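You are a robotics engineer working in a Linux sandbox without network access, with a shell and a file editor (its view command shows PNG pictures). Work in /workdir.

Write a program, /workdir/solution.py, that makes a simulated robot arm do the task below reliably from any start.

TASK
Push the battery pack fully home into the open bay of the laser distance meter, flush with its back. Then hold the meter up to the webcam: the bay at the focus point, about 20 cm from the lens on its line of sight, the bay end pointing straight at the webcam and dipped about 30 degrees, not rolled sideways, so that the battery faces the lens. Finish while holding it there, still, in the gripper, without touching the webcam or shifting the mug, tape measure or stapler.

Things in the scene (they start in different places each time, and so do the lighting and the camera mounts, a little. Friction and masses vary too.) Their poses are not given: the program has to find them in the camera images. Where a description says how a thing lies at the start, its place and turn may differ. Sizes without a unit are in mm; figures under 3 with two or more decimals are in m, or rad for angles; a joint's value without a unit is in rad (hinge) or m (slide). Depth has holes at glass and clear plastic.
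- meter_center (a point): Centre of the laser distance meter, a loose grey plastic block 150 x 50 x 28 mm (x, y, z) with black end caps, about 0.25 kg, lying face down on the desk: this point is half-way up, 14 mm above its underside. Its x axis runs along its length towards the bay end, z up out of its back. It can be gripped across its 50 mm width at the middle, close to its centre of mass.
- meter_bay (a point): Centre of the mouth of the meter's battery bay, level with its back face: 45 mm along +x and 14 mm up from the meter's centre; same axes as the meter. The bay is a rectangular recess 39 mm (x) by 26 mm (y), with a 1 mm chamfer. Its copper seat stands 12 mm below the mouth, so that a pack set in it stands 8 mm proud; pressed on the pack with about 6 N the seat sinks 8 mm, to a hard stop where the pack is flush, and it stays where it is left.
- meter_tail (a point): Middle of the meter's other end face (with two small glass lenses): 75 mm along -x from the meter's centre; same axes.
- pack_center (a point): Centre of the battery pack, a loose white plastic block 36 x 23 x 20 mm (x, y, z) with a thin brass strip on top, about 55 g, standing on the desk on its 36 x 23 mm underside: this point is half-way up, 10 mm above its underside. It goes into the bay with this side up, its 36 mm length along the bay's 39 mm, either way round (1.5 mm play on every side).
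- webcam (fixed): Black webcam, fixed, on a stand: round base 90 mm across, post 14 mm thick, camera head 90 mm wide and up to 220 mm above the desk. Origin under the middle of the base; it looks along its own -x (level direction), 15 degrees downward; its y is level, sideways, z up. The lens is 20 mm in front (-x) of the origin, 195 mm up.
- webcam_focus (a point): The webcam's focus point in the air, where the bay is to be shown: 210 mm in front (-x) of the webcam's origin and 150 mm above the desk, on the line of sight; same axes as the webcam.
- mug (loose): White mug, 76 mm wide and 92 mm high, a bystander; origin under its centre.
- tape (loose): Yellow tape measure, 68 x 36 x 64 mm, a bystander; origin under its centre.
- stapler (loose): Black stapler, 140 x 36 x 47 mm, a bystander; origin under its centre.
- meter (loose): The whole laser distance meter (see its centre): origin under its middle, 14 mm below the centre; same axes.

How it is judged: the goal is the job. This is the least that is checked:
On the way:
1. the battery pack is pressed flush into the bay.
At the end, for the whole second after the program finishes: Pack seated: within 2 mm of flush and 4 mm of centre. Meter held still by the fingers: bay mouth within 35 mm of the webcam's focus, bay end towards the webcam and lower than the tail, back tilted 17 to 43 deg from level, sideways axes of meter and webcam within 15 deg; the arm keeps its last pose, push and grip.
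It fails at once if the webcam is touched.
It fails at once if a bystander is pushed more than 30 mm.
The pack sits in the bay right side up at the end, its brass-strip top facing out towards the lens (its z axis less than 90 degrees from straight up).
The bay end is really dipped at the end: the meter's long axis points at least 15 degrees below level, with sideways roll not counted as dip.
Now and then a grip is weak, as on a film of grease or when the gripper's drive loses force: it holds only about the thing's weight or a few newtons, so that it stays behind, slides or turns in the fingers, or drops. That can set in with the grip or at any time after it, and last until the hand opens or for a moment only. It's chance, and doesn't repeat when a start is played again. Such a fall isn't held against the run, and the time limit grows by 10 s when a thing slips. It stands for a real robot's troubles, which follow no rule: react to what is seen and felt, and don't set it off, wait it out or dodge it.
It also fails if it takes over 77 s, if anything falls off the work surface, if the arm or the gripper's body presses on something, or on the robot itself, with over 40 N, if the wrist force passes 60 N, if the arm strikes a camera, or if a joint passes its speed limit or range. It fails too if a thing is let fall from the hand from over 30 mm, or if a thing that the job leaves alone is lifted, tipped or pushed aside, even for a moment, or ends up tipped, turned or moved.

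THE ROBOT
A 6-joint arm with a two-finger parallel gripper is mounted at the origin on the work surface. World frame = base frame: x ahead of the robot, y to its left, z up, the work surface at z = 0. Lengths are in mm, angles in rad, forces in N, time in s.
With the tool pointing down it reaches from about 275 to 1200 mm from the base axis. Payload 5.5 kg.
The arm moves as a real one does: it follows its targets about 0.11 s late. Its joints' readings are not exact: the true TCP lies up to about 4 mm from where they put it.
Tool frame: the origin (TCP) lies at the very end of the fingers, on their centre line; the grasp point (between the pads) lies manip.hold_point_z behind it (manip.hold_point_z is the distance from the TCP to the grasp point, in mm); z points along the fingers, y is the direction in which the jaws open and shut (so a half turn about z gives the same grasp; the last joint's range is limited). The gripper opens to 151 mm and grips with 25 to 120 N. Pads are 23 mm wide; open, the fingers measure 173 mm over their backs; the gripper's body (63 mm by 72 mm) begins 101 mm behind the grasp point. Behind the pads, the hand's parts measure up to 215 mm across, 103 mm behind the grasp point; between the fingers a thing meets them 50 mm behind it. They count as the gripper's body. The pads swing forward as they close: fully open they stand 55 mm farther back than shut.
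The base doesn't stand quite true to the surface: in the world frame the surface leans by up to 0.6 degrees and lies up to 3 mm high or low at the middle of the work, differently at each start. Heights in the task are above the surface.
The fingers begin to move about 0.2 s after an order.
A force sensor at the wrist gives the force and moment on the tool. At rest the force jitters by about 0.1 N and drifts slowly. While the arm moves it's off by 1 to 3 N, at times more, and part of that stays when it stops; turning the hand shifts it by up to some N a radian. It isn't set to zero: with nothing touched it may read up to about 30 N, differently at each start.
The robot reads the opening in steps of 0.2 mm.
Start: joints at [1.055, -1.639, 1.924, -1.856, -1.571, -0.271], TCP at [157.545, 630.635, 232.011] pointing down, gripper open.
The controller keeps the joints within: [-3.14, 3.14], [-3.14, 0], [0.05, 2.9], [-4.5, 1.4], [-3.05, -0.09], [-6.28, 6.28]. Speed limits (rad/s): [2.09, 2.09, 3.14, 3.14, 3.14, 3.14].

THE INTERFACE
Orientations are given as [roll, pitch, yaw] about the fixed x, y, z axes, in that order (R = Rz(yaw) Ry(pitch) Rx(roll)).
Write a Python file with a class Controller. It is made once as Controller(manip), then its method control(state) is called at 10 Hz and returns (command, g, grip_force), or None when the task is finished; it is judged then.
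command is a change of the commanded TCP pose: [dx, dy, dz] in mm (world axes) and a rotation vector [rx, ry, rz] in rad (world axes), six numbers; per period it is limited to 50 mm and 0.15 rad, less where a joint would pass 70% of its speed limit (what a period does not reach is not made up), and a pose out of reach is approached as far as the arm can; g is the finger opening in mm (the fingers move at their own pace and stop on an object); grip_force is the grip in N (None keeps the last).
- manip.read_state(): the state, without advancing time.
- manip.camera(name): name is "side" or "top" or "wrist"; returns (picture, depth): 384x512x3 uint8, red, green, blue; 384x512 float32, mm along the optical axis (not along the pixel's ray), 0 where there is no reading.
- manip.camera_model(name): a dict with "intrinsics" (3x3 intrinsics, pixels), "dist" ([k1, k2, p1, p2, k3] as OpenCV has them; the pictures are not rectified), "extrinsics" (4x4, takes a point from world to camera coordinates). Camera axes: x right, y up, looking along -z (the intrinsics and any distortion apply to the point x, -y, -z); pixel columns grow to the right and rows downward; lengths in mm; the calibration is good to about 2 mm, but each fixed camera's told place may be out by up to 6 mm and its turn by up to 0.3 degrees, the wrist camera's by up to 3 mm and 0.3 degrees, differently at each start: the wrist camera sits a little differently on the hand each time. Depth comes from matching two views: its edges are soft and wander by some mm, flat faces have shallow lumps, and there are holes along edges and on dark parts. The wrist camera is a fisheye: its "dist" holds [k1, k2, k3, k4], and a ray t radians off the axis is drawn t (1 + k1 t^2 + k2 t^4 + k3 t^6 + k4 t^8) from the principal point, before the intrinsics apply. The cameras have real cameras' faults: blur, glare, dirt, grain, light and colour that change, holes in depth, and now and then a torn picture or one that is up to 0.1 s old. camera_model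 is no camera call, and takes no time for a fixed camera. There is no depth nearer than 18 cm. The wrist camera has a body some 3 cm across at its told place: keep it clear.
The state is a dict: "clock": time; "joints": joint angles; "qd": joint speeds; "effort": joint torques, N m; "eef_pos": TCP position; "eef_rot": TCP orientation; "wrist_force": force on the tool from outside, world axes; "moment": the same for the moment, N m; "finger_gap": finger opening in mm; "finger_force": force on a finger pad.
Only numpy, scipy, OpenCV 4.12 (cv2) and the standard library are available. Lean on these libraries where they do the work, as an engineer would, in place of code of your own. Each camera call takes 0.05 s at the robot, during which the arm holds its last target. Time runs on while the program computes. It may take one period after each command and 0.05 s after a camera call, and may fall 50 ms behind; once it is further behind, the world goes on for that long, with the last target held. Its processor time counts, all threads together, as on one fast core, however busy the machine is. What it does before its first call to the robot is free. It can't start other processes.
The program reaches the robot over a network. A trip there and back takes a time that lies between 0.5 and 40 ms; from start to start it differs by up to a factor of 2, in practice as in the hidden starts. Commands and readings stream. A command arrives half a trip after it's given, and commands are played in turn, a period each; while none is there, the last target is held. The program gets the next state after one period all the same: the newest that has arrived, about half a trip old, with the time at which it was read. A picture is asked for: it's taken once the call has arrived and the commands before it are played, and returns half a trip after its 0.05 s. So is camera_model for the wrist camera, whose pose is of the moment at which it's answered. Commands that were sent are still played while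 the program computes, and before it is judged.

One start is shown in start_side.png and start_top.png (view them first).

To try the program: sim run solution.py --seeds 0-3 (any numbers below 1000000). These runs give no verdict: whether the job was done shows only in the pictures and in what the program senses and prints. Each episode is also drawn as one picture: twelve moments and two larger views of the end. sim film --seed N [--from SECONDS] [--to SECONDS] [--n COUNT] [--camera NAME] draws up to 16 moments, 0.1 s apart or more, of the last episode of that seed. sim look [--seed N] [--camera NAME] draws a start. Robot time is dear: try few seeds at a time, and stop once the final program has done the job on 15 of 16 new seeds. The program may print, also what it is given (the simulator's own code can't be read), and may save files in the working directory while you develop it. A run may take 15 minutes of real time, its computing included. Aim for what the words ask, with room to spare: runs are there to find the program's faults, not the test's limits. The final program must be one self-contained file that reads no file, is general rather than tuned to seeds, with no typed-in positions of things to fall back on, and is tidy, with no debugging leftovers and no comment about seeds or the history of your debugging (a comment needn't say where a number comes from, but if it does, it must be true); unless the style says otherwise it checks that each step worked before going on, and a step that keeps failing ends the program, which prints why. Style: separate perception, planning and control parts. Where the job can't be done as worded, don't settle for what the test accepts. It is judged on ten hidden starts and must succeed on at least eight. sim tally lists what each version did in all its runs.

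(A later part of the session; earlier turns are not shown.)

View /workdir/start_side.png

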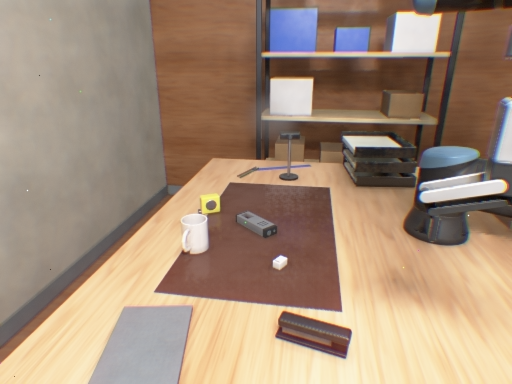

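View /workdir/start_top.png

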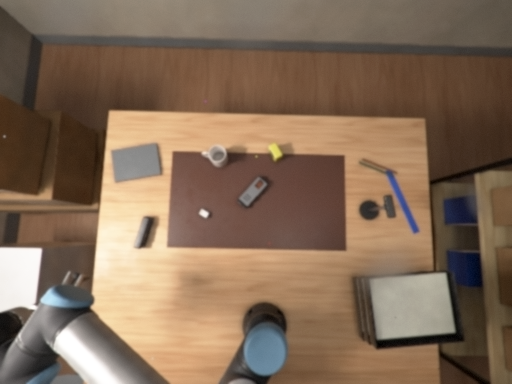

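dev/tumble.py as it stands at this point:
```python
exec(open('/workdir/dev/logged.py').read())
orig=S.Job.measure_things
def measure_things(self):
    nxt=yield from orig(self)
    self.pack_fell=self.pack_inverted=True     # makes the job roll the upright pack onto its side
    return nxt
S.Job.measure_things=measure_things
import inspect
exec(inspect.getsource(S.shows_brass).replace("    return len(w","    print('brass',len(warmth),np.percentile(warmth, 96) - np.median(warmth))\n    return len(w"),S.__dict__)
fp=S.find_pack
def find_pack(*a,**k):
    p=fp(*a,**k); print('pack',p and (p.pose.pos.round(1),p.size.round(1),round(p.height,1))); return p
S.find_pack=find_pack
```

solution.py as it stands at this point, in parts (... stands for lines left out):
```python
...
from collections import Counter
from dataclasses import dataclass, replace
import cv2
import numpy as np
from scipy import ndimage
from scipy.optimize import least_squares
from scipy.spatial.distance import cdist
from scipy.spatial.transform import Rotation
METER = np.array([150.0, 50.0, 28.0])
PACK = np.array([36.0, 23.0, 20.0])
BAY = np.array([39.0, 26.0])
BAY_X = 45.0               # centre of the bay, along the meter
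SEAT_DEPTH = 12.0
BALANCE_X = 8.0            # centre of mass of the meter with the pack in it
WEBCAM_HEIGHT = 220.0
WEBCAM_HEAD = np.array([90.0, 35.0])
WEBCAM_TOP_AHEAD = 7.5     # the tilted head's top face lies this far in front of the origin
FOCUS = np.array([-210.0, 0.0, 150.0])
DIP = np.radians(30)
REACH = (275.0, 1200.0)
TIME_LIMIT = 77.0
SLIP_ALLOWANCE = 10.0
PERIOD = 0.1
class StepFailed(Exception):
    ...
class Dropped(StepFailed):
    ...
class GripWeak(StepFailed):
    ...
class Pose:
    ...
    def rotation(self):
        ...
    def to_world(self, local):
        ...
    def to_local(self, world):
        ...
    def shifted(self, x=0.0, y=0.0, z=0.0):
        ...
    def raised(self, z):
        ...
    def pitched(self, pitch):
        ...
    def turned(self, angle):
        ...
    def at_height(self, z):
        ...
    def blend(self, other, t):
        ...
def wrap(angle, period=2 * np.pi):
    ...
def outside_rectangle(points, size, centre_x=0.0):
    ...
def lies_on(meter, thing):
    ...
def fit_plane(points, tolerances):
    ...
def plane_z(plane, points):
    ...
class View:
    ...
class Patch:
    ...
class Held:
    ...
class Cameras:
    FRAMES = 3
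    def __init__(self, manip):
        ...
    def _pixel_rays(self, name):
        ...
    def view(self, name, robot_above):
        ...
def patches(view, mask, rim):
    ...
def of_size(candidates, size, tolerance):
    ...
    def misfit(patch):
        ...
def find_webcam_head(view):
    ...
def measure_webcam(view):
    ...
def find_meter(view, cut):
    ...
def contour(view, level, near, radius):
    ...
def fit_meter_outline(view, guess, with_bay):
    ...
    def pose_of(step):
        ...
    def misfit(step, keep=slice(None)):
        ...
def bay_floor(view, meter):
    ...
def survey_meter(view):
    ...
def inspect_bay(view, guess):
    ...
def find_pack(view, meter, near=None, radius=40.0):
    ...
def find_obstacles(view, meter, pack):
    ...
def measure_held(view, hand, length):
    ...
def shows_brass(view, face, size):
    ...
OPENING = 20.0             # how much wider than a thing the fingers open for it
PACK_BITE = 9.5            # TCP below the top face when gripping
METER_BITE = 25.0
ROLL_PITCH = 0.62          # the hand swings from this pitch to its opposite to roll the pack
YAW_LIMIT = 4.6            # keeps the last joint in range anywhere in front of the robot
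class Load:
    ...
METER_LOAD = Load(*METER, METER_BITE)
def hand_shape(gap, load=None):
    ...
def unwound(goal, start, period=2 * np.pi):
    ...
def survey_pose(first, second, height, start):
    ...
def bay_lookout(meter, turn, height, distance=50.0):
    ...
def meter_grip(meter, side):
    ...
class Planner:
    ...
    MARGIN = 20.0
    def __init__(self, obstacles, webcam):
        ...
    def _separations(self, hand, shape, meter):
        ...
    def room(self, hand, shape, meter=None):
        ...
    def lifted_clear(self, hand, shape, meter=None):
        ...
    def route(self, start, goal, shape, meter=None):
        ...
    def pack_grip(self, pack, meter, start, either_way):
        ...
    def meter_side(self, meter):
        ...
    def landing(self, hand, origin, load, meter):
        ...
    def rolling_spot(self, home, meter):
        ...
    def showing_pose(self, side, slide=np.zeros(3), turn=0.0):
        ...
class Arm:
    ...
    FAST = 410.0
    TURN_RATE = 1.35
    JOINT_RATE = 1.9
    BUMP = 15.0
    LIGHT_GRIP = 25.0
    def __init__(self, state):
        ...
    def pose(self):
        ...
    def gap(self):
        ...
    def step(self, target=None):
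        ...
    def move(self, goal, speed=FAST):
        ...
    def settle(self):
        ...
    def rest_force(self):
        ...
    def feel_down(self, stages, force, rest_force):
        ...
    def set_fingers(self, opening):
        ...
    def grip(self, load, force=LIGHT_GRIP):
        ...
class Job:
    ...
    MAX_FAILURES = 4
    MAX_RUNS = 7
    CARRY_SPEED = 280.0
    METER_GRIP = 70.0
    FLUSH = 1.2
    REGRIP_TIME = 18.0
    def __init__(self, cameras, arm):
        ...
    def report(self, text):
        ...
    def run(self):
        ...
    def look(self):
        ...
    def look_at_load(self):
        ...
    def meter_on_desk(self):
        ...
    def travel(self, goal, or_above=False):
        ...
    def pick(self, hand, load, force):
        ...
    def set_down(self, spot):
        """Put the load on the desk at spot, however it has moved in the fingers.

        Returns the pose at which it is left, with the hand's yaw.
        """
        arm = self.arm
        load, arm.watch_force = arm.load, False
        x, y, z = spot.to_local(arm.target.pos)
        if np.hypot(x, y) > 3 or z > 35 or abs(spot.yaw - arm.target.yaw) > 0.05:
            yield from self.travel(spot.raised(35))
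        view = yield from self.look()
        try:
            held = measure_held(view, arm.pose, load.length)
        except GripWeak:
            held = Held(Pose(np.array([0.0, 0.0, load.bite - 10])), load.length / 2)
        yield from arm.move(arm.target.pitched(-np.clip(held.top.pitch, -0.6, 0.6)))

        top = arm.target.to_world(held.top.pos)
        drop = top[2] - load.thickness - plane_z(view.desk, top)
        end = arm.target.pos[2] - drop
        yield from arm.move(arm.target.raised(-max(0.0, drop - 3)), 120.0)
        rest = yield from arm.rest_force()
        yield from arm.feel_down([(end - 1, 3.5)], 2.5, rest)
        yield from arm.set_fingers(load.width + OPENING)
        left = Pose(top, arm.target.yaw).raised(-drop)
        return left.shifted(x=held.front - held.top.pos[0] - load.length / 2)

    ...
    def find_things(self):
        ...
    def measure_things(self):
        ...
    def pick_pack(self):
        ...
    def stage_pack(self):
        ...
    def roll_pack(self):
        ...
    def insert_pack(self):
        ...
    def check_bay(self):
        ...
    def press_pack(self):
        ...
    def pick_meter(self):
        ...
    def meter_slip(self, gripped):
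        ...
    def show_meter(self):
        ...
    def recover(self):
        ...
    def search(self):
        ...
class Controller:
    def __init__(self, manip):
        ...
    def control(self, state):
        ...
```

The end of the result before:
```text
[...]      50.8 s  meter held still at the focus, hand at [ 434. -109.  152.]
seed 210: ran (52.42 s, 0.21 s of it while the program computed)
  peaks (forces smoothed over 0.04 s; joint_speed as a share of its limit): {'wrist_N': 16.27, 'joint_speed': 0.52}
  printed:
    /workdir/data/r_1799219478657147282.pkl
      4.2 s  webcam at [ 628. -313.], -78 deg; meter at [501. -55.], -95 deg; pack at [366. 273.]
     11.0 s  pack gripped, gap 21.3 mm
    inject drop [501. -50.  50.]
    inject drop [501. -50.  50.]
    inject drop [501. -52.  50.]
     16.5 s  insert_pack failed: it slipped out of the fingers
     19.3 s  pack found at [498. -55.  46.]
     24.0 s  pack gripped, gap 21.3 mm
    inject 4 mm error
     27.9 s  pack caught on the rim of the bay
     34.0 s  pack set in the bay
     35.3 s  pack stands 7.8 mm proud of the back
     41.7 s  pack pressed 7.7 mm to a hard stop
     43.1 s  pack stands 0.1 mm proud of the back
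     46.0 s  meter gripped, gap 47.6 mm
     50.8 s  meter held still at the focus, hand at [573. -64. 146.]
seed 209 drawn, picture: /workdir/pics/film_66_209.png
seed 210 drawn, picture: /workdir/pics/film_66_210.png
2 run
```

```bash
cd /workdir; python3 - <<'E'
s=open('solution.py').read()
def rep(a,b):
    global s
    assert s.count(a)==1,(s.count(a),a)
    s=s.replace(a,b)
rep('''        x, y, z = spot.to_local(arm.target.pos)
        if np.hypot(x, y) > 3 or z > 35 or abs(spot.yaw - arm.target.yaw) > 0.05:
            yield from self.travel(spot.raised(35))
''','''        hover = 20 + 0.3 * load.length     # room for a load that hangs aslant
        x, y, z = spot.to_local(arm.target.pos)
        if np.hypot(x, y) > 3 or z > hover or abs(spot.yaw - arm.target.yaw) > 0.05:
            yield from self.travel(spot.raised(hover))
''')
open('solution.py','w').write(s)
E
cat > dev/fc.py <<'E'
exec(open('/workdir/dev/logged.py').read())
pm=S.Job.pick_meter
def pick_meter(self):
    """First time: grip aslant, as if the meter had swung level in the fingers at the focus."""
    S.Job.pick_meter=pm
    hand=S.meter_grip(self.meter,self.side).raised(6).pitched(0.45)
    yield from self.pick(hand,S.METER_LOAD,70.)
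    self.origin,self.meter_lifted=self.arm.target.pitched(0.).raised(-6),True
    yield from self.arm.move(self.arm.target.raised(130),200.)
    _,h=yield from self.look_at_load();print(h)
    raise S.GripWeak('injected turn')
S.Job.pick_meter=pick_meter
E
sim run dev/fc.py --seeds 211; sim film --seed 211 --from 30 --to 43 --n 12 --camera side; cat solution.py
```

```text
seed 211: ran (51.56 s, 0.22 s of it while the program computed)
  peaks (forces smoothed over 0.04 s; joint_speed as a share of its limit): {'wrist_N': 17.69, 'joint_speed': 0.52}
  printed:
    /workdir/data/r_1799219613653015361.pkl
      3.8 s  webcam at [ 577. -271.], -100 deg; meter at [557. 123.], -168 deg; pack at [549. 445.]
     10.6 s  pack gripped, gap 21.0 mm
     19.3 s  pack set in the bay
     20.6 s  pack stands 7.6 mm proud of the back
     27.5 s  pack pressed 7.8 mm to a hard stop
     28.9 s  pack stands -0.1 mm proud of the back
    Held(top=Pose(pos=array([-10.87678337,  -0.18534904,  13.3507165 ]), yaw=0.0, pitch=np.float32(-0.45029962)), front=np.float64(58.91761502254725))
     33.7 s  pick_meter failed: injected turn
     40.0 s  set down for a new grip
     41.7 s  pack stands -0.2 mm proud of the back
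     44.6 s  meter gripped, gap 47.3 mm
     50.0 s  meter held still at the focus, hand at [621. -20. 146.]
seed 211 drawn, picture: /workdir/pics/film_67_211.png
1 run
picture: /workdir/pics/part_1_211.png
"""Fit the battery pack into the laser distance meter, then show the bay to the webcam.

Parts: geometry, perception (depth pictures to poses), planning (poses to hand poses and
paths) and control (arm motions and the sequence of the job). Units: mm, rad, N, s.
"""
from collections import Counter
from dataclasses import dataclass, replace

import cv2
import numpy as np
from scipy import ndimage
from scipy.optimize import least_squares
from scipy.spatial.distance import cdist
from scipy.spatial.transform import Rotation

METER = np.array([150.0, 50.0, 28.0])
PACK = np.array([36.0, 23.0, 20.0])
BAY = np.array([39.0, 26.0])
BAY_X = 45.0               # centre of the bay, along the meter
SEAT_DEPTH = 12.0
BALANCE_X = 8.0            # centre of mass of the meter with the pack in it
WEBCAM_HEIGHT = 220.0
WEBCAM_HEAD = np.array([90.0, 35.0])
WEBCAM_TOP_AHEAD = 7.5     # the tilted head's top face lies this far in front of the origin
FOCUS = np.array([-210.0, 0.0, 150.0])
DIP = np.radians(30)
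REACH = (275.0, 1200.0)
TIME_LIMIT = 77.0
SLIP_ALLOWANCE = 10.0
PERIOD = 0.1


class StepFailed(Exception):
    """A step did not have its intended result."""


class Dropped(StepFailed):
    """The fingers have lost what they held."""


class GripWeak(StepFailed):
    """The thing is still between the fingers, but not held firmly."""


# ---------------------------------------------------------------------------------------
# Geometry
# ---------------------------------------------------------------------------------------

@dataclass(frozen=True)
class Pose:
    """A frame without roll. Positive pitch dips its x axis; its z axis points upwards.

    A thing's pose is at the centre of its top face. The hand's pose is at the TCP, with x
    towards the wrist camera and z from the fingertips up to the wrist.
    """
    pos: np.ndarray
    yaw: float = 0.0
    pitch: float = 0.0

    @property
    def rotation(self):
        return Rotation.from_euler("ZY", [self.yaw, self.pitch])

    def to_world(self, local):
        return np.asarray(local) @ self.rotation.as_matrix().T + self.pos

    def to_local(self, world):
        return (np.asarray(world) - self.pos) @ self.rotation.as_matrix()

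    def shifted(self, x=0.0, y=0.0, z=0.0):
        return replace(self, pos=self.to_world([x, y, z]))

    def raised(self, z):
        return self.at_height(self.pos[2] + z)

    def pitched(self, pitch):
        return replace(self, pitch=pitch)

    def turned(self, angle):
        return replace(self, yaw=self.yaw + angle)

    def at_height(self, z):
        return replace(self, pos=np.array([self.pos[0], self.pos[1], z]))

    def blend(self, other, t):
        return Pose(self.pos + t * (other.pos - self.pos),
                    self.yaw + t * (other.yaw - self.yaw),
                    self.pitch + t * (other.pitch - self.pitch))


def wrap(angle, period=2 * np.pi):
    return (angle + period / 2) % period - period / 2


def outside_rectangle(points, size, centre_x=0.0):
    """Signed distance of points from the outline of an axis-aligned rectangle."""
    return np.maximum(np.abs(points[..., 0] - centre_x) - size[0] / 2,
                      np.abs(points[..., 1]) - size[1] / 2)


def lies_on(meter, thing):
    return bool(outside_rectangle(meter.to_local(thing.pos), METER) < 0)


def fit_plane(points, tolerances):
    """Coefficients of z = a x + b y + c, refitted to ever closer inliers."""
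    terms = np.column_stack([points[:, :2], np.ones(len(points))])
    plane = np.array([0.0, 0.0, np.median(points[:, 2])])
    for tolerance in tolerances:
        near = np.abs(terms @ plane - points[:, 2]) < tolerance
        plane = np.linalg.lstsq(terms[near], points[near, 2], rcond=None)[0]
    return plane


def plane_z(plane, points):
    return points[..., 0] * plane[0] + points[..., 1] * plane[1] + plane[2]


# ---------------------------------------------------------------------------------------
# Perception
# ---------------------------------------------------------------------------------------

@dataclass
class View:
    """A depth picture as world points (NaN at holes), with the desk found in it."""
    points: np.ndarray
    colour: np.ndarray
    eye: np.ndarray
    desk: np.ndarray
    heights: np.ndarray    # above the desk; NaN also where the robot is in the way


@dataclass
class Patch:
    """The smallest rectangle around a raised face."""
    pose: Pose
    size: np.ndarray
    height: float
    colour: np.ndarray


@dataclass
class Held:
    """The top face of a gripped thing, in the hand's frame."""
    top: Pose
    front: float           # x of its edge on the wrist camera's side


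class Cameras:
    FRAMES = 3

    def __init__(self, manip):
        self.manip = manip
        self.rays = {name: self._pixel_rays(name) for name in ("top", "wrist")}

    def _pixel_rays(self, name):
        model = self.manip.camera_model(name)
        pixels = np.dstack(np.meshgrid(np.arange(512.0), np.arange(384.0)))
        undistort = cv2.fisheye.undistortPoints if name == "wrist" else cv2.undistortPoints
        flat = undistort(pixels.reshape(-1, 1, 2), model["intrinsics"], model["dist"])
        x, y = np.moveaxis(flat.reshape(pixels.shape), 2, 0)
        return np.dstack([x, -y, -np.ones_like(x)])

    def view(self, name, robot_above):
        """Average a few frames. Whatever is higher than z = robot_above is the robot."""
        pictures, depths = zip(*(self.manip.camera(name) for _ in range(self.FRAMES)))
        to_world = np.linalg.inv(self.manip.camera_model(name)["extrinsics"])
        readings = np.count_nonzero(depths, axis=0)
        depth = np.sum(depths, axis=0) / np.where(readings, readings, np.nan)
        eye = to_world[:3, 3]
        points = (self.rays[name] * depth[..., None]) @ to_world[:3, :3].T + eye

        sample = points[::4, ::4].reshape(-1, 3)
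        sample = sample[(np.abs(sample[:, 2]) < 25) & (np.hypot(*sample[:, :2].T) < REACH[1])]
        if len(sample) < 100:
            raise StepFailed(f"the {name} camera does not see the desk")
        desk = fit_plane(sample, (12, 6, 4, 3))

        # Depth is smeared along the robot's silhouette, and its nearest parts are holes.
        robot = (points[..., 2] > robot_above).astype(np.uint8)
        robot |= cv2.morphologyEx((readings == 0).astype(np.uint8), cv2.MORPH_OPEN,
                                  np.ones((7, 7)))
        heights = points[..., 2] - plane_z(desk, points)
        heights[cv2.dilate(robot, np.ones((7, 7))) > 0] = np.nan
        return View(points, np.mean(pictures, axis=0, dtype=np.float32), eye, desk, heights)


def patches(view, mask, rim):
    """A Patch for each whole, connected part of mask, from the upper share rim of its height."""
    labels, _ = ndimage.label(mask)
    found = []
    for label, box in enumerate(ndimage.find_objects(labels), 1):
        part = labels[box] == label
        cut_off = any(span.start == 0 or span.stop == end for span, end in zip(box, mask.shape))
        if part.sum() < 12 or cut_off:
            continue
        heights = view.heights[box][part]
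        face = heights > (1 - rim) * np.percentile(heights, 85)
        points = view.points[box][part][face]
        centre, size, angle = cv2.minAreaRect(points[:, :2].astype(np.float32))
        if not REACH[0] < np.hypot(*centre) < REACH[1]:
            continue
        yaw = np.radians(angle + (90 if size[0] < size[1] else 0))
        found.append(Patch(Pose(np.array([*centre, np.median(points[:, 2])]), yaw),
                           np.sort(size)[::-1], np.median(heights[face]),
                           view.colour[box][part][face].mean(axis=0)))
    return found


def of_size(candidates, size, tolerance):
    """The candidates whose length and width are within tolerance of size, the closest first."""
    def misfit(patch):
        return np.max(np.abs(patch.size - size[:2]) / tolerance)
    return sorted((patch for patch in candidates if misfit(patch) < 1), key=misfit)


def find_webcam_head(view):
    high = (view.heights > WEBCAM_HEIGHT - 25) & (view.heights < WEBCAM_HEIGHT + 15)
    heads = of_size(patches(view, high, rim=0.4), WEBCAM_HEAD, [30, 25])
    if not heads:
        raise StepFailed("the webcam is not to be seen")
    return heads[0].pose


def measure_webcam(view):
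    """The webcam's frame. The head looks down, so its top face rises towards the back."""
    head = find_webcam_head(view)
    near = np.linalg.norm(view.points - head.pos, axis=-1) < 0.7 * WEBCAM_HEAD[0]
    face = view.points[near & (view.points[..., 2] > head.pos[2] - 8)]
    along = np.linalg.eigh(np.cov(face[:, :2].T))[1][:, 0]
    backwards = along * np.sign(along @ fit_plane(face, (10, 4, 2))[:2])
    centre = face.mean(axis=0)
    foot = Pose(centre, np.arctan2(backwards[1], backwards[0])).shifted(x=WEBCAM_TOP_AHEAD)
    return foot.at_height(plane_z(view.desk, foot.pos))


def find_meter(view, cut):
    """Rough pose of the meter, either way round, from what stands higher than cut."""
    blocks = [patch for patch in patches(view, view.heights > cut, rim=0.6)
              if abs(patch.height - METER[2]) < 8]
    meters = of_size(blocks, METER, [40, 30])
    if not meters:
        raise StepFailed("the meter is not to be seen lying flat on the desk")
    return meters[0].pose


def contour(view, level, near, radius):
    """Sub-pixel points at which the height map crosses level, within radius of near."""
    found = []
    above = view.heights - level
    for first, second in ((np.s_[:-1], np.s_[1:]), (np.s_[:, :-1], np.s_[:, 1:])):
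        cross = above[first] * above[second] < 0
        a, b = above[first][cross], above[second][cross]
        p, q = view.points[first][cross], view.points[second][cross]
        found.append(p + (a / (a - b))[:, None] * (q - p))
    found = np.concatenate(found)
    return found[np.linalg.norm(found - near, axis=1) < radius]


def fit_meter_outline(view, guess, with_bay):
    """Refine the meter's pose on its outer contour and, if asked, that of the empty bay."""
    local = guess.to_local(view.points)
    back = (outside_rectangle(local, METER) < -4) & (np.abs(view.heights - METER[2]) < 4)
    if back.sum() < 60:
        raise StepFailed("the meter is not where it was")
    guess = guess.at_height(np.median(view.points[back][:, 2]))
    top = guess.pos[2] - plane_z(view.desk, guess.pos)
    outlines = [(top / 2, METER, 0.0, 1)]
    if with_bay:
        outlines.append((top - SEAT_DEPTH / 2, BAY, BAY_X, -1))

    # A contour's ray meets a wall that faces the camera, or else grazes the top edge.
    edges = []
    for level, size, centre_x, sign in outlines:
        wall = contour(view, level, guess.pos, 0.7 * METER[0])
        scale = (guess.pos[2] - view.eye[2]) / (wall[:, 2:] - view.eye[2])
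        edges.append((np.stack([wall, view.eye + scale * (wall - view.eye)]),
                      size, centre_x, sign))

    def pose_of(step):
        return guess.shifted(*step[:2]).turned(step[2] / METER[0])

    def misfit(step, keep=slice(None)):
        pose = pose_of(step)
        return np.concatenate([(sign * outside_rectangle(pose.to_local(rays), size, x)).min(0)
                               for rays, size, x, sign in edges])[keep] - step[3]

    step = np.zeros(4)
    for gate in (10.0, 4.0, 2.5):
        keep = np.abs(misfit(step)) < gate
        if keep.sum() < 60:
            raise StepFailed("the meter's outline does not fit")
        step = least_squares(misfit, step, args=(keep,), loss="soft_l1", f_scale=gate / 4,
                             xtol=1e-3, ftol=1e-3).x
    return pose_of(step)


def bay_floor(view, meter):
    """What is seen inside the bay: its heights above the meter's back, and its brightness."""
    local = meter.to_local(view.points)
    seen = np.isfinite(view.heights)
    inside = seen & (outside_rectangle(local, BAY, BAY_X) < -5)
    around = seen & (np.abs(outside_rectangle(local, BAY, BAY_X) - 6) < 2.5)
    if inside.sum() < 8 or around.sum() < 8:
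        return None
    back = fit_plane(local[around], (4, 2))
    return local[inside][:, 2] - plane_z(back, local[inside]), view.colour[inside].mean()


def survey_meter(view):
    """Pose of the meter with x towards the bay: the end that is sunk, else raised, else whiter."""
    meter = fit_meter_outline(view, find_meter(view, cut=PACK[1] + 1), with_bay=False)
    ends = [meter, meter.turned(np.pi)]
    floors = [bay_floor(view, end) for end in ends]
    if any(floor is None for floor in floors):
        raise StepFailed("an end of the meter is hidden")
    levels = [np.median(heights) for heights, _ in floors]
    if min(levels) < -SEAT_DEPTH / 2:
        return ends[np.argmin(levels)]
    if max(levels) > 3:
        return ends[np.argmax(levels)]
    return ends[np.argmax([brightness for _, brightness in floors])]


def inspect_bay(view, guess):
    """The meter's pose, and the height and unevenness of what is in the bay."""
    meter = fit_meter_outline(view, guess, with_bay=False)
    floor = bay_floor(view, meter)
    if floor is None:
        raise StepFailed("the bay is hidden")
    low, level, high = np.percentile(floor[0], [10, 50, 90])
    if high < -SEAT_DEPTH / 2:
        meter = fit_meter_outline(view, meter, with_bay=True)
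    return meter, level, high - low


def find_pack(view, meter, near=None, radius=40.0):
    """The pack as a Patch, on the desk or on the meter; None if it is not to be seen."""
    on_meter = outside_rectangle(meter.to_local(view.points), METER) < 3
    desk_brightness = np.median(view.colour[::4, ::4][np.abs(view.heights[::4, ::4]) < 5])
    candidates = []
    for patch in patches(view, view.heights > np.where(on_meter, METER[2] + 5, 10), rim=0.25):
        white = patch.colour.min() > 0.6 * max(patch.colour.max(), desk_brightness)
        low = 12 < patch.height < PACK[0] + 6 + METER[2] * lies_on(meter, patch.pose)
        if white and low and (near is None or np.hypot(*(patch.pose.pos - near.pos)[:2]) < radius):
< truncated lines 365-789 >
...rom arm.rest_force()
            if (yield from arm.feel_down([(hand.pos[2], 4.0)], 4.0, rest)) is not None:
                raise StepFailed("there is no room for the fingers")
        yield from arm.move(unwound(hand, arm.target), 80.0)
        yield from arm.settle()
        yield from arm.grip(load, force)

    def set_down(self, spot):
        """Put the load on the desk at spot, however it has moved in the fingers.

        Returns the pose at which it is left, with the hand's yaw.
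        """
        arm = self.arm
        load, arm.watch_force = arm.load, False
        hover = 20 + 0.3 * load.length     # room for a load that hangs aslant
        x, y, z = spot.to_local(arm.target.pos)
        if np.hypot(x, y) > 3 or z > hover or abs(spot.yaw - arm.target.yaw) > 0.05:
            yield from self.travel(spot.raised(hover))
        view = yield from self.look()
        try:
            held = measure_held(view, arm.pose, load.length)
        except GripWeak:
            held = Held(Pose(np.array([0.0, 0.0, load.bite - 10])), load.length / 2)
        yield from arm.move(arm.target.pitched(-np.clip(held.top.pitch, -0.6, 0.6)))

        top = arm.target.to_world(held.top.pos)
        drop = top[2] - load.thickness - plane_z(view.desk, top)
        end = arm.target.pos[2] - drop
        yield from arm.move(arm.target.raised(-max(0.0, drop - 3)), 120.0)
        rest = yield from arm.rest_force()
        yield from arm.feel_down([(end - 1, 3.5)], 2.5, rest)
        yield from arm.set_fingers(load.width + OPENING)
        left = Pose(top, arm.target.yaw).raised(-drop)
        return left.shifted(x=held.front - held.top.pos[0] - load.length / 2)

    # Steps

    def find_things(self):
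        """Rough places of everything, from the top camera."""
        yield from self.arm.step()
        view = self.cameras.view("top", WEBCAM_HEIGHT + 30)
        self.webcam_head, self.meter = find_webcam_head(view), find_meter(view, cut=METER[2] / 2)
        self.pack = find_pack(view, self.meter)
        if self.pack is None:
            raise StepFailed("the pack is not to be seen")
        self.obstacles = find_obstacles(view, self.meter, self.pack.pose)
        return self.measure_things

    def measure_things(self):
        """Webcam and meter, from the wrist camera."""
        arm = self.arm
        arm.opening = PACK[1] + OPENING
        height = max(WEBCAM_HEIGHT + 50, arm.target.pos[2] + 25)
        yield from arm.move(survey_pose(self.webcam_head, self.meter, height, arm.target))
        view = yield from self.look()
        webcam = measure_webcam(view)
        self.meter = survey_meter(view)
        self.planner = Planner(self.obstacles, webcam)
        self.report(f"webcam at {webcam.pos[:2].round()}, {np.degrees(webcam.yaw):.0f} deg; "
                    f"meter at {self.meter.pos[:2].round()}, "
                    f"{np.degrees(wrap(self.meter.yaw)):.0f} deg; "
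                    f"pack at {self.pack.pose.pos[:2].round()}")
        return self.pick_pack

    def pick_pack(self):
        arm = self.arm
        hand, _ = self.planner.pack_grip(self.pack, self.meter, arm.target, self.pack_fell)
        arm.opening = PACK[1] + OPENING
        yield from self.travel(hand.shifted(x=-35, z=55), or_above=True)
        view = yield from self.look()
        pack = find_pack(view, self.meter, near=self.pack.pose)
        if pack is None:
            raise StepFailed("the pack is not where it was")
        self.pack = pack
        stance = pack.height - METER[2] * lies_on(self.meter, pack.pose)
        flat = not self.pack_fell or -2.0 < stance - PACK[2] < 1.1
        if self.pack_staged and (self.pack_inverted or not flat):
            return self.roll_pack

        hand, crosswise = self.planner.pack_grip(pack, self.meter, arm.target, self.pack_fell)
        size = PACK if flat else PACK[[1, 2, 0]] if pack.size[0] < 29 else PACK[[0, 2, 1]]
        load = Load(*size[[1, 0, 2] if crosswise else [0, 1, 2]], PACK_BITE)
        self.pack_home = self.pack_home or hand
        self.origin = unwound(self.pack_home, hand, np.pi)
        yield from self.pick(hand, load, arm.LIGHT_GRIP)
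        self.pack_staged = self.pack_inverted = False
        self.report(f"pack gripped, gap {arm.gap:.1f} mm")

        if flat and self.pack_fell and not shows_brass(view, pack.pose, PACK):
            # Glare can hide the strip; between the fingers it lies in shade.
            view, held = yield from self.look_at_load()
            face = replace(arm.pose, pos=arm.pose.to_world(held.top.pos))
            self.pack_inverted = not shows_brass(view, face, (load.length, load.width))
        return self.insert_pack if flat and not self.pack_inverted else self.stage_pack

    def stage_pack(self):
        """Put a pack that is not upright where it can be rolled, long side towards the base."""
        arm = self.arm
        load = arm.load
        spot = self.planner.rolling_spot(self.pack_home, self.meter)
        hand = spot.turned(0.0 if load.length > load.width else np.pi / 2)
        hand = unwound(hand, arm.target, np.pi).raised(load.thickness - PACK[2])
        left = yield from self.set_down(hand)
        self.pack = replace(self.pack, pose=replace(left, yaw=spot.yaw))
        self.pack_staged = True
        self.report("pack was not upright; set down in the open")
        return self.pick_pack

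    def roll_pack(self):
        """Grip the pack aslant from the strip's side and swing over, turning that side up."""
        arm, pack = self.arm, self.pack
        width = PACK[0] if pack.size[0] > 29 else PACK[1]
        depth = PACK[1] if self.pack_inverted else PACK[2]
        centre = unwound(pack.pose.raised(-pack.height / 2).turned(np.pi / 2), arm.target, np.pi)
        arm.opening = width + OPENING
        yield from arm.move(centre.pitched(ROLL_PITCH).raised(45))
        pitch = ROLL_PITCH
        if not self.pack_inverted:
            view = yield from self.look()
            near_side = centre.shifted(x=depth / 2).pitched(np.pi / 2)
            if not shows_brass(view, near_side, (pack.height, width)):
                pitch = -ROLL_PITCH
                yield from arm.move(centre.pitched(pitch).raised(45))

        hand = centre.pitched(pitch).shifted(z=1)
        yield from arm.move(hand, 120.0)
        yield from arm.settle()
        yield from arm.grip(Load(depth, width, pack.height, 0.0))
        arm.watch_force = False
        yield from arm.move(hand.raised(16), 150.0)
        # The pack is let go just above the desk, short of level, and tips the rest of the way.
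        short = np.pi / 2 - 2 * ROLL_PITCH
        rise = (depth * np.cos(short) + pack.height * (np.sin(short) - 1)) / 2 + 3
        hand = centre.pitched(-pitch).shifted(z=1).raised(rise)
        yield from arm.move(hand.raised(10))
        yield from arm.move(hand, 100.0)
        yield from arm.settle()
        yield from arm.set_fingers(width + OPENING)
        self.pack_inverted = False
        self.report("pack rolled a quarter turn")
        return self.pick_pack

    def insert_pack(self):
        arm = self.arm
        load = arm.load
        turn = self.planner.meter_side(self.meter)
        if load.length < load.width:
            turn += np.pi / 2 * np.sign(wrap(arm.target.yaw - self.meter.yaw - turn))
        for distance in (50, 58, 44):
            yield from self.travel(bay_lookout(self.meter, turn, 24, distance), or_above=True)
            arm.watch_force = False
            view, held = yield from self.look_at_load()
            if abs(held.top.pitch) > np.radians(5):
                raise GripWeak("the pack has turned in the fingers")
            self.meter, level, _ = inspect_bay(view, self.meter)
            if level > -SEAT_DEPTH / 2:
                raise StepFailed("the bay is not open")

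            foot = arm.target.to_local(arm.pose.to_world(held.top.shifted(z=-PACK[2]).pos))
            mouth = unwound(self.meter.shifted(x=BAY_X).turned(turn).shifted(*-foot), arm.target)
            z = mouth.pos[2]
            yield from self.travel(mouth.at_height(arm.target.pos[2]))
            yield from arm.move(mouth.raised(1.8), 70.0)
            rest = yield from arm.rest_force()
            touch = yield from arm.feel_down([(z - 1.8, 3.0), (z - 7, 6.0)], 5.0, rest)
            if touch is None or touch < z - 4:
                yield from arm.set_fingers(load.width + 10)
                self.report("pack set in the bay")
                return self.check_bay
            self.report("pack caught on the rim of the bay")
        raise StepFailed("the pack does not go into the bay")

    def check_bay(self):
        self.side = self.planner.meter_side(self.meter)
        yield from self.travel(bay_lookout(self.meter, self.side, 36), or_above=True)
        view = yield from self.look()
        self.meter, self.proud, uneven = inspect_bay(view, self.meter)
        if self.proud < -SEAT_DEPTH / 2:
            raise StepFailed("the bay is empty")
        if self.proud > PACK[2] - SEAT_DEPTH + 1.8 or uneven > 4:
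            pack = find_pack(view, self.meter, near=self.meter.shifted(x=BAY_X))
            if pack is None:
                raise StepFailed("the pack does not lie level in the bay")
            self.report("pack lies askew on the bay")
            self.pack, self.pack_fell = pack, True
            return self.pick_pack
        self.report(f"pack stands {self.proud:.1f} mm proud of the back")
        return self.pick_meter if self.proud < self.FLUSH else self.press_pack

    def press_pack(self):
        arm = self.arm
        top = unwound(self.meter.shifted(x=BAY_X, z=self.proud).turned(self.side), arm.target)
        arm.opening = 0.0
        yield from self.travel(top.at_height(arm.target.pos[2]))
        yield from arm.set_fingers(0.0)
        yield from arm.move(top.raised(4.5), 100.0)
        rest = yield from arm.rest_force()
        touch = yield from arm.feel_down([(top.pos[2] - 6, 3.5)], 2.0, rest)
        if touch is None:
            raise StepFailed("the fingertips did not meet the pack")
        flush = touch - self.proud
        stop = yield from arm.feel_down([(flush + 1.2, 4.0), (flush - 3, 1.8)], 14.0, rest)
        if stop is None:
            raise StepFailed("the pack did not come to a stop")
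        self.report(f"pack pressed {touch - stop:.1f} mm to a hard stop")
        return self.check_bay

    def pick_meter(self):
        hand = meter_grip(self.meter, self.side)
        yield from self.pick(hand, METER_LOAD, self.METER_GRIP)
        self.origin, self.meter_lifted = self.arm.target, True
        self.report(f"meter gripped, gap {self.arm.gap:.1f} mm")
        return self.show_meter

    def meter_slip(self, gripped):
        """How the meter has slid and turned in the fingers since it was as in gripped.

        A slip calls for a new grip, unless there is no longer time for one.
        """
        arm = self.arm
        arm.watch_force = arm.state["clock"] < TIME_LIMIT + SLIP_ALLOWANCE - self.REGRIP_TIME
        _, held = yield from self.look_at_load()
        slide = np.array([held.front - gripped.front, 0.0, held.top.pos[2] - gripped.top.pos[2]])
        turn = held.top.pitch - gripped.top.pitch
        if arm.watch_force and (np.linalg.norm(slide) > 2.5 or abs(turn) > np.radians(2)):
            raise GripWeak(f"the meter has slid {np.linalg.norm(slide):.0f} mm and turned "
                           f"{np.degrees(turn):.0f} deg in the fingers")
        return slide, turn

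    def show_meter(self):
        arm = self.arm
        _, gripped = yield from self.look_at_load()
        yield from arm.move(arm.target.raised(18), 120.0)
        yield from self.meter_slip(gripped)
        goal = self.planner.showing_pose(self.side)
        yield from self.travel(goal.pitched(0.0).at_height(arm.target.pos[2]), or_above=True)
        slide, turn = yield from self.meter_slip(gripped)
        for _ in range(3):
            goal = unwound(self.planner.showing_pose(self.side, slide, turn), arm.target)
            yield from arm.move(goal, 200.0)
            before = slide, turn
            slide, turn = yield from self.meter_slip(gripped)
            if np.linalg.norm(slide - before[0]) < 1.5 and abs(turn - before[1]) < 0.02:
                self.report(f"meter held still at the focus, hand at {arm.pose.pos.round()}")
                return None
        raise GripWeak("the meter keeps moving in the fingers")

    def recover(self):
        """Set down what is still in the fingers, to grip it afresh; else go and search."""
        arm = self.arm
        load = arm.load
        self.pack_staged = False
        if load is None:
            return self.search
        spot = self.planner.landing(arm.target, self.origin, load, self.meter_on_desk())
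        left = yield from self.set_down(spot)
        self.report("set down for a new grip")
        if load is METER_LOAD:
            self.meter, self.meter_lifted = left.turned(-self.side), False
            return self.check_bay
        self.pack_fell = True
        self.pack = replace(self.pack, pose=left.turned(np.pi / 2 * (load.length < load.width)))
        return self.pick_pack

    def search(self):
        """Find meter and pack afresh around the hand, and go on from where they are."""
        arm = self.arm
        here = arm.target
        if arm.opening == 0:
            yield from arm.set_fingers(arm.gap + OPENING)
        yield from arm.move(here.raised(40))
        other = here if self.meter_lifted else self.meter
        missing = "the pack is not to be seen"
        for height, turn in ((170, 0.0), (240, np.pi / 2), (300, np.pi)):
            lookout = survey_pose(here, other, height, here)
            yield from self.travel(lookout.shifted(x=70).turned(turn).shifted(x=-70), or_above=True)
            view = yield from self.look()
            try:
                self.meter, self.meter_lifted = survey_meter(view), False
            except StepFailed as failure:
                missing = str(failure)
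                continue
            if np.median(bay_floor(view, self.meter)[0]) > -SEAT_DEPTH / 2:
                return self.check_bay
            pack = find_pack(view, self.meter, near=here, radius=height + 50)
            if pack is not None:
                self.pack_fell |= bool(np.linalg.norm(pack.pose.pos - self.pack.pose.pos) > 8)
                self.pack = pack
                self.report(f"pack found at {pack.pose.pos.round()}")
                return self.pick_pack
        yield from self.travel(here.at_height(arm.target.pos[2]).pitched(0.0))
        raise StepFailed(missing)


class Controller:
    def __init__(self, manip):
        self.cameras = Cameras(manip)
        self.arm = self.commands = None

    def control(self, state):
        if self.arm is None:
            self.arm = Arm(state)
            self.commands = Job(self.cameras, self.arm).run()
        self.arm.state = state
        return next(self.commands, None)
```

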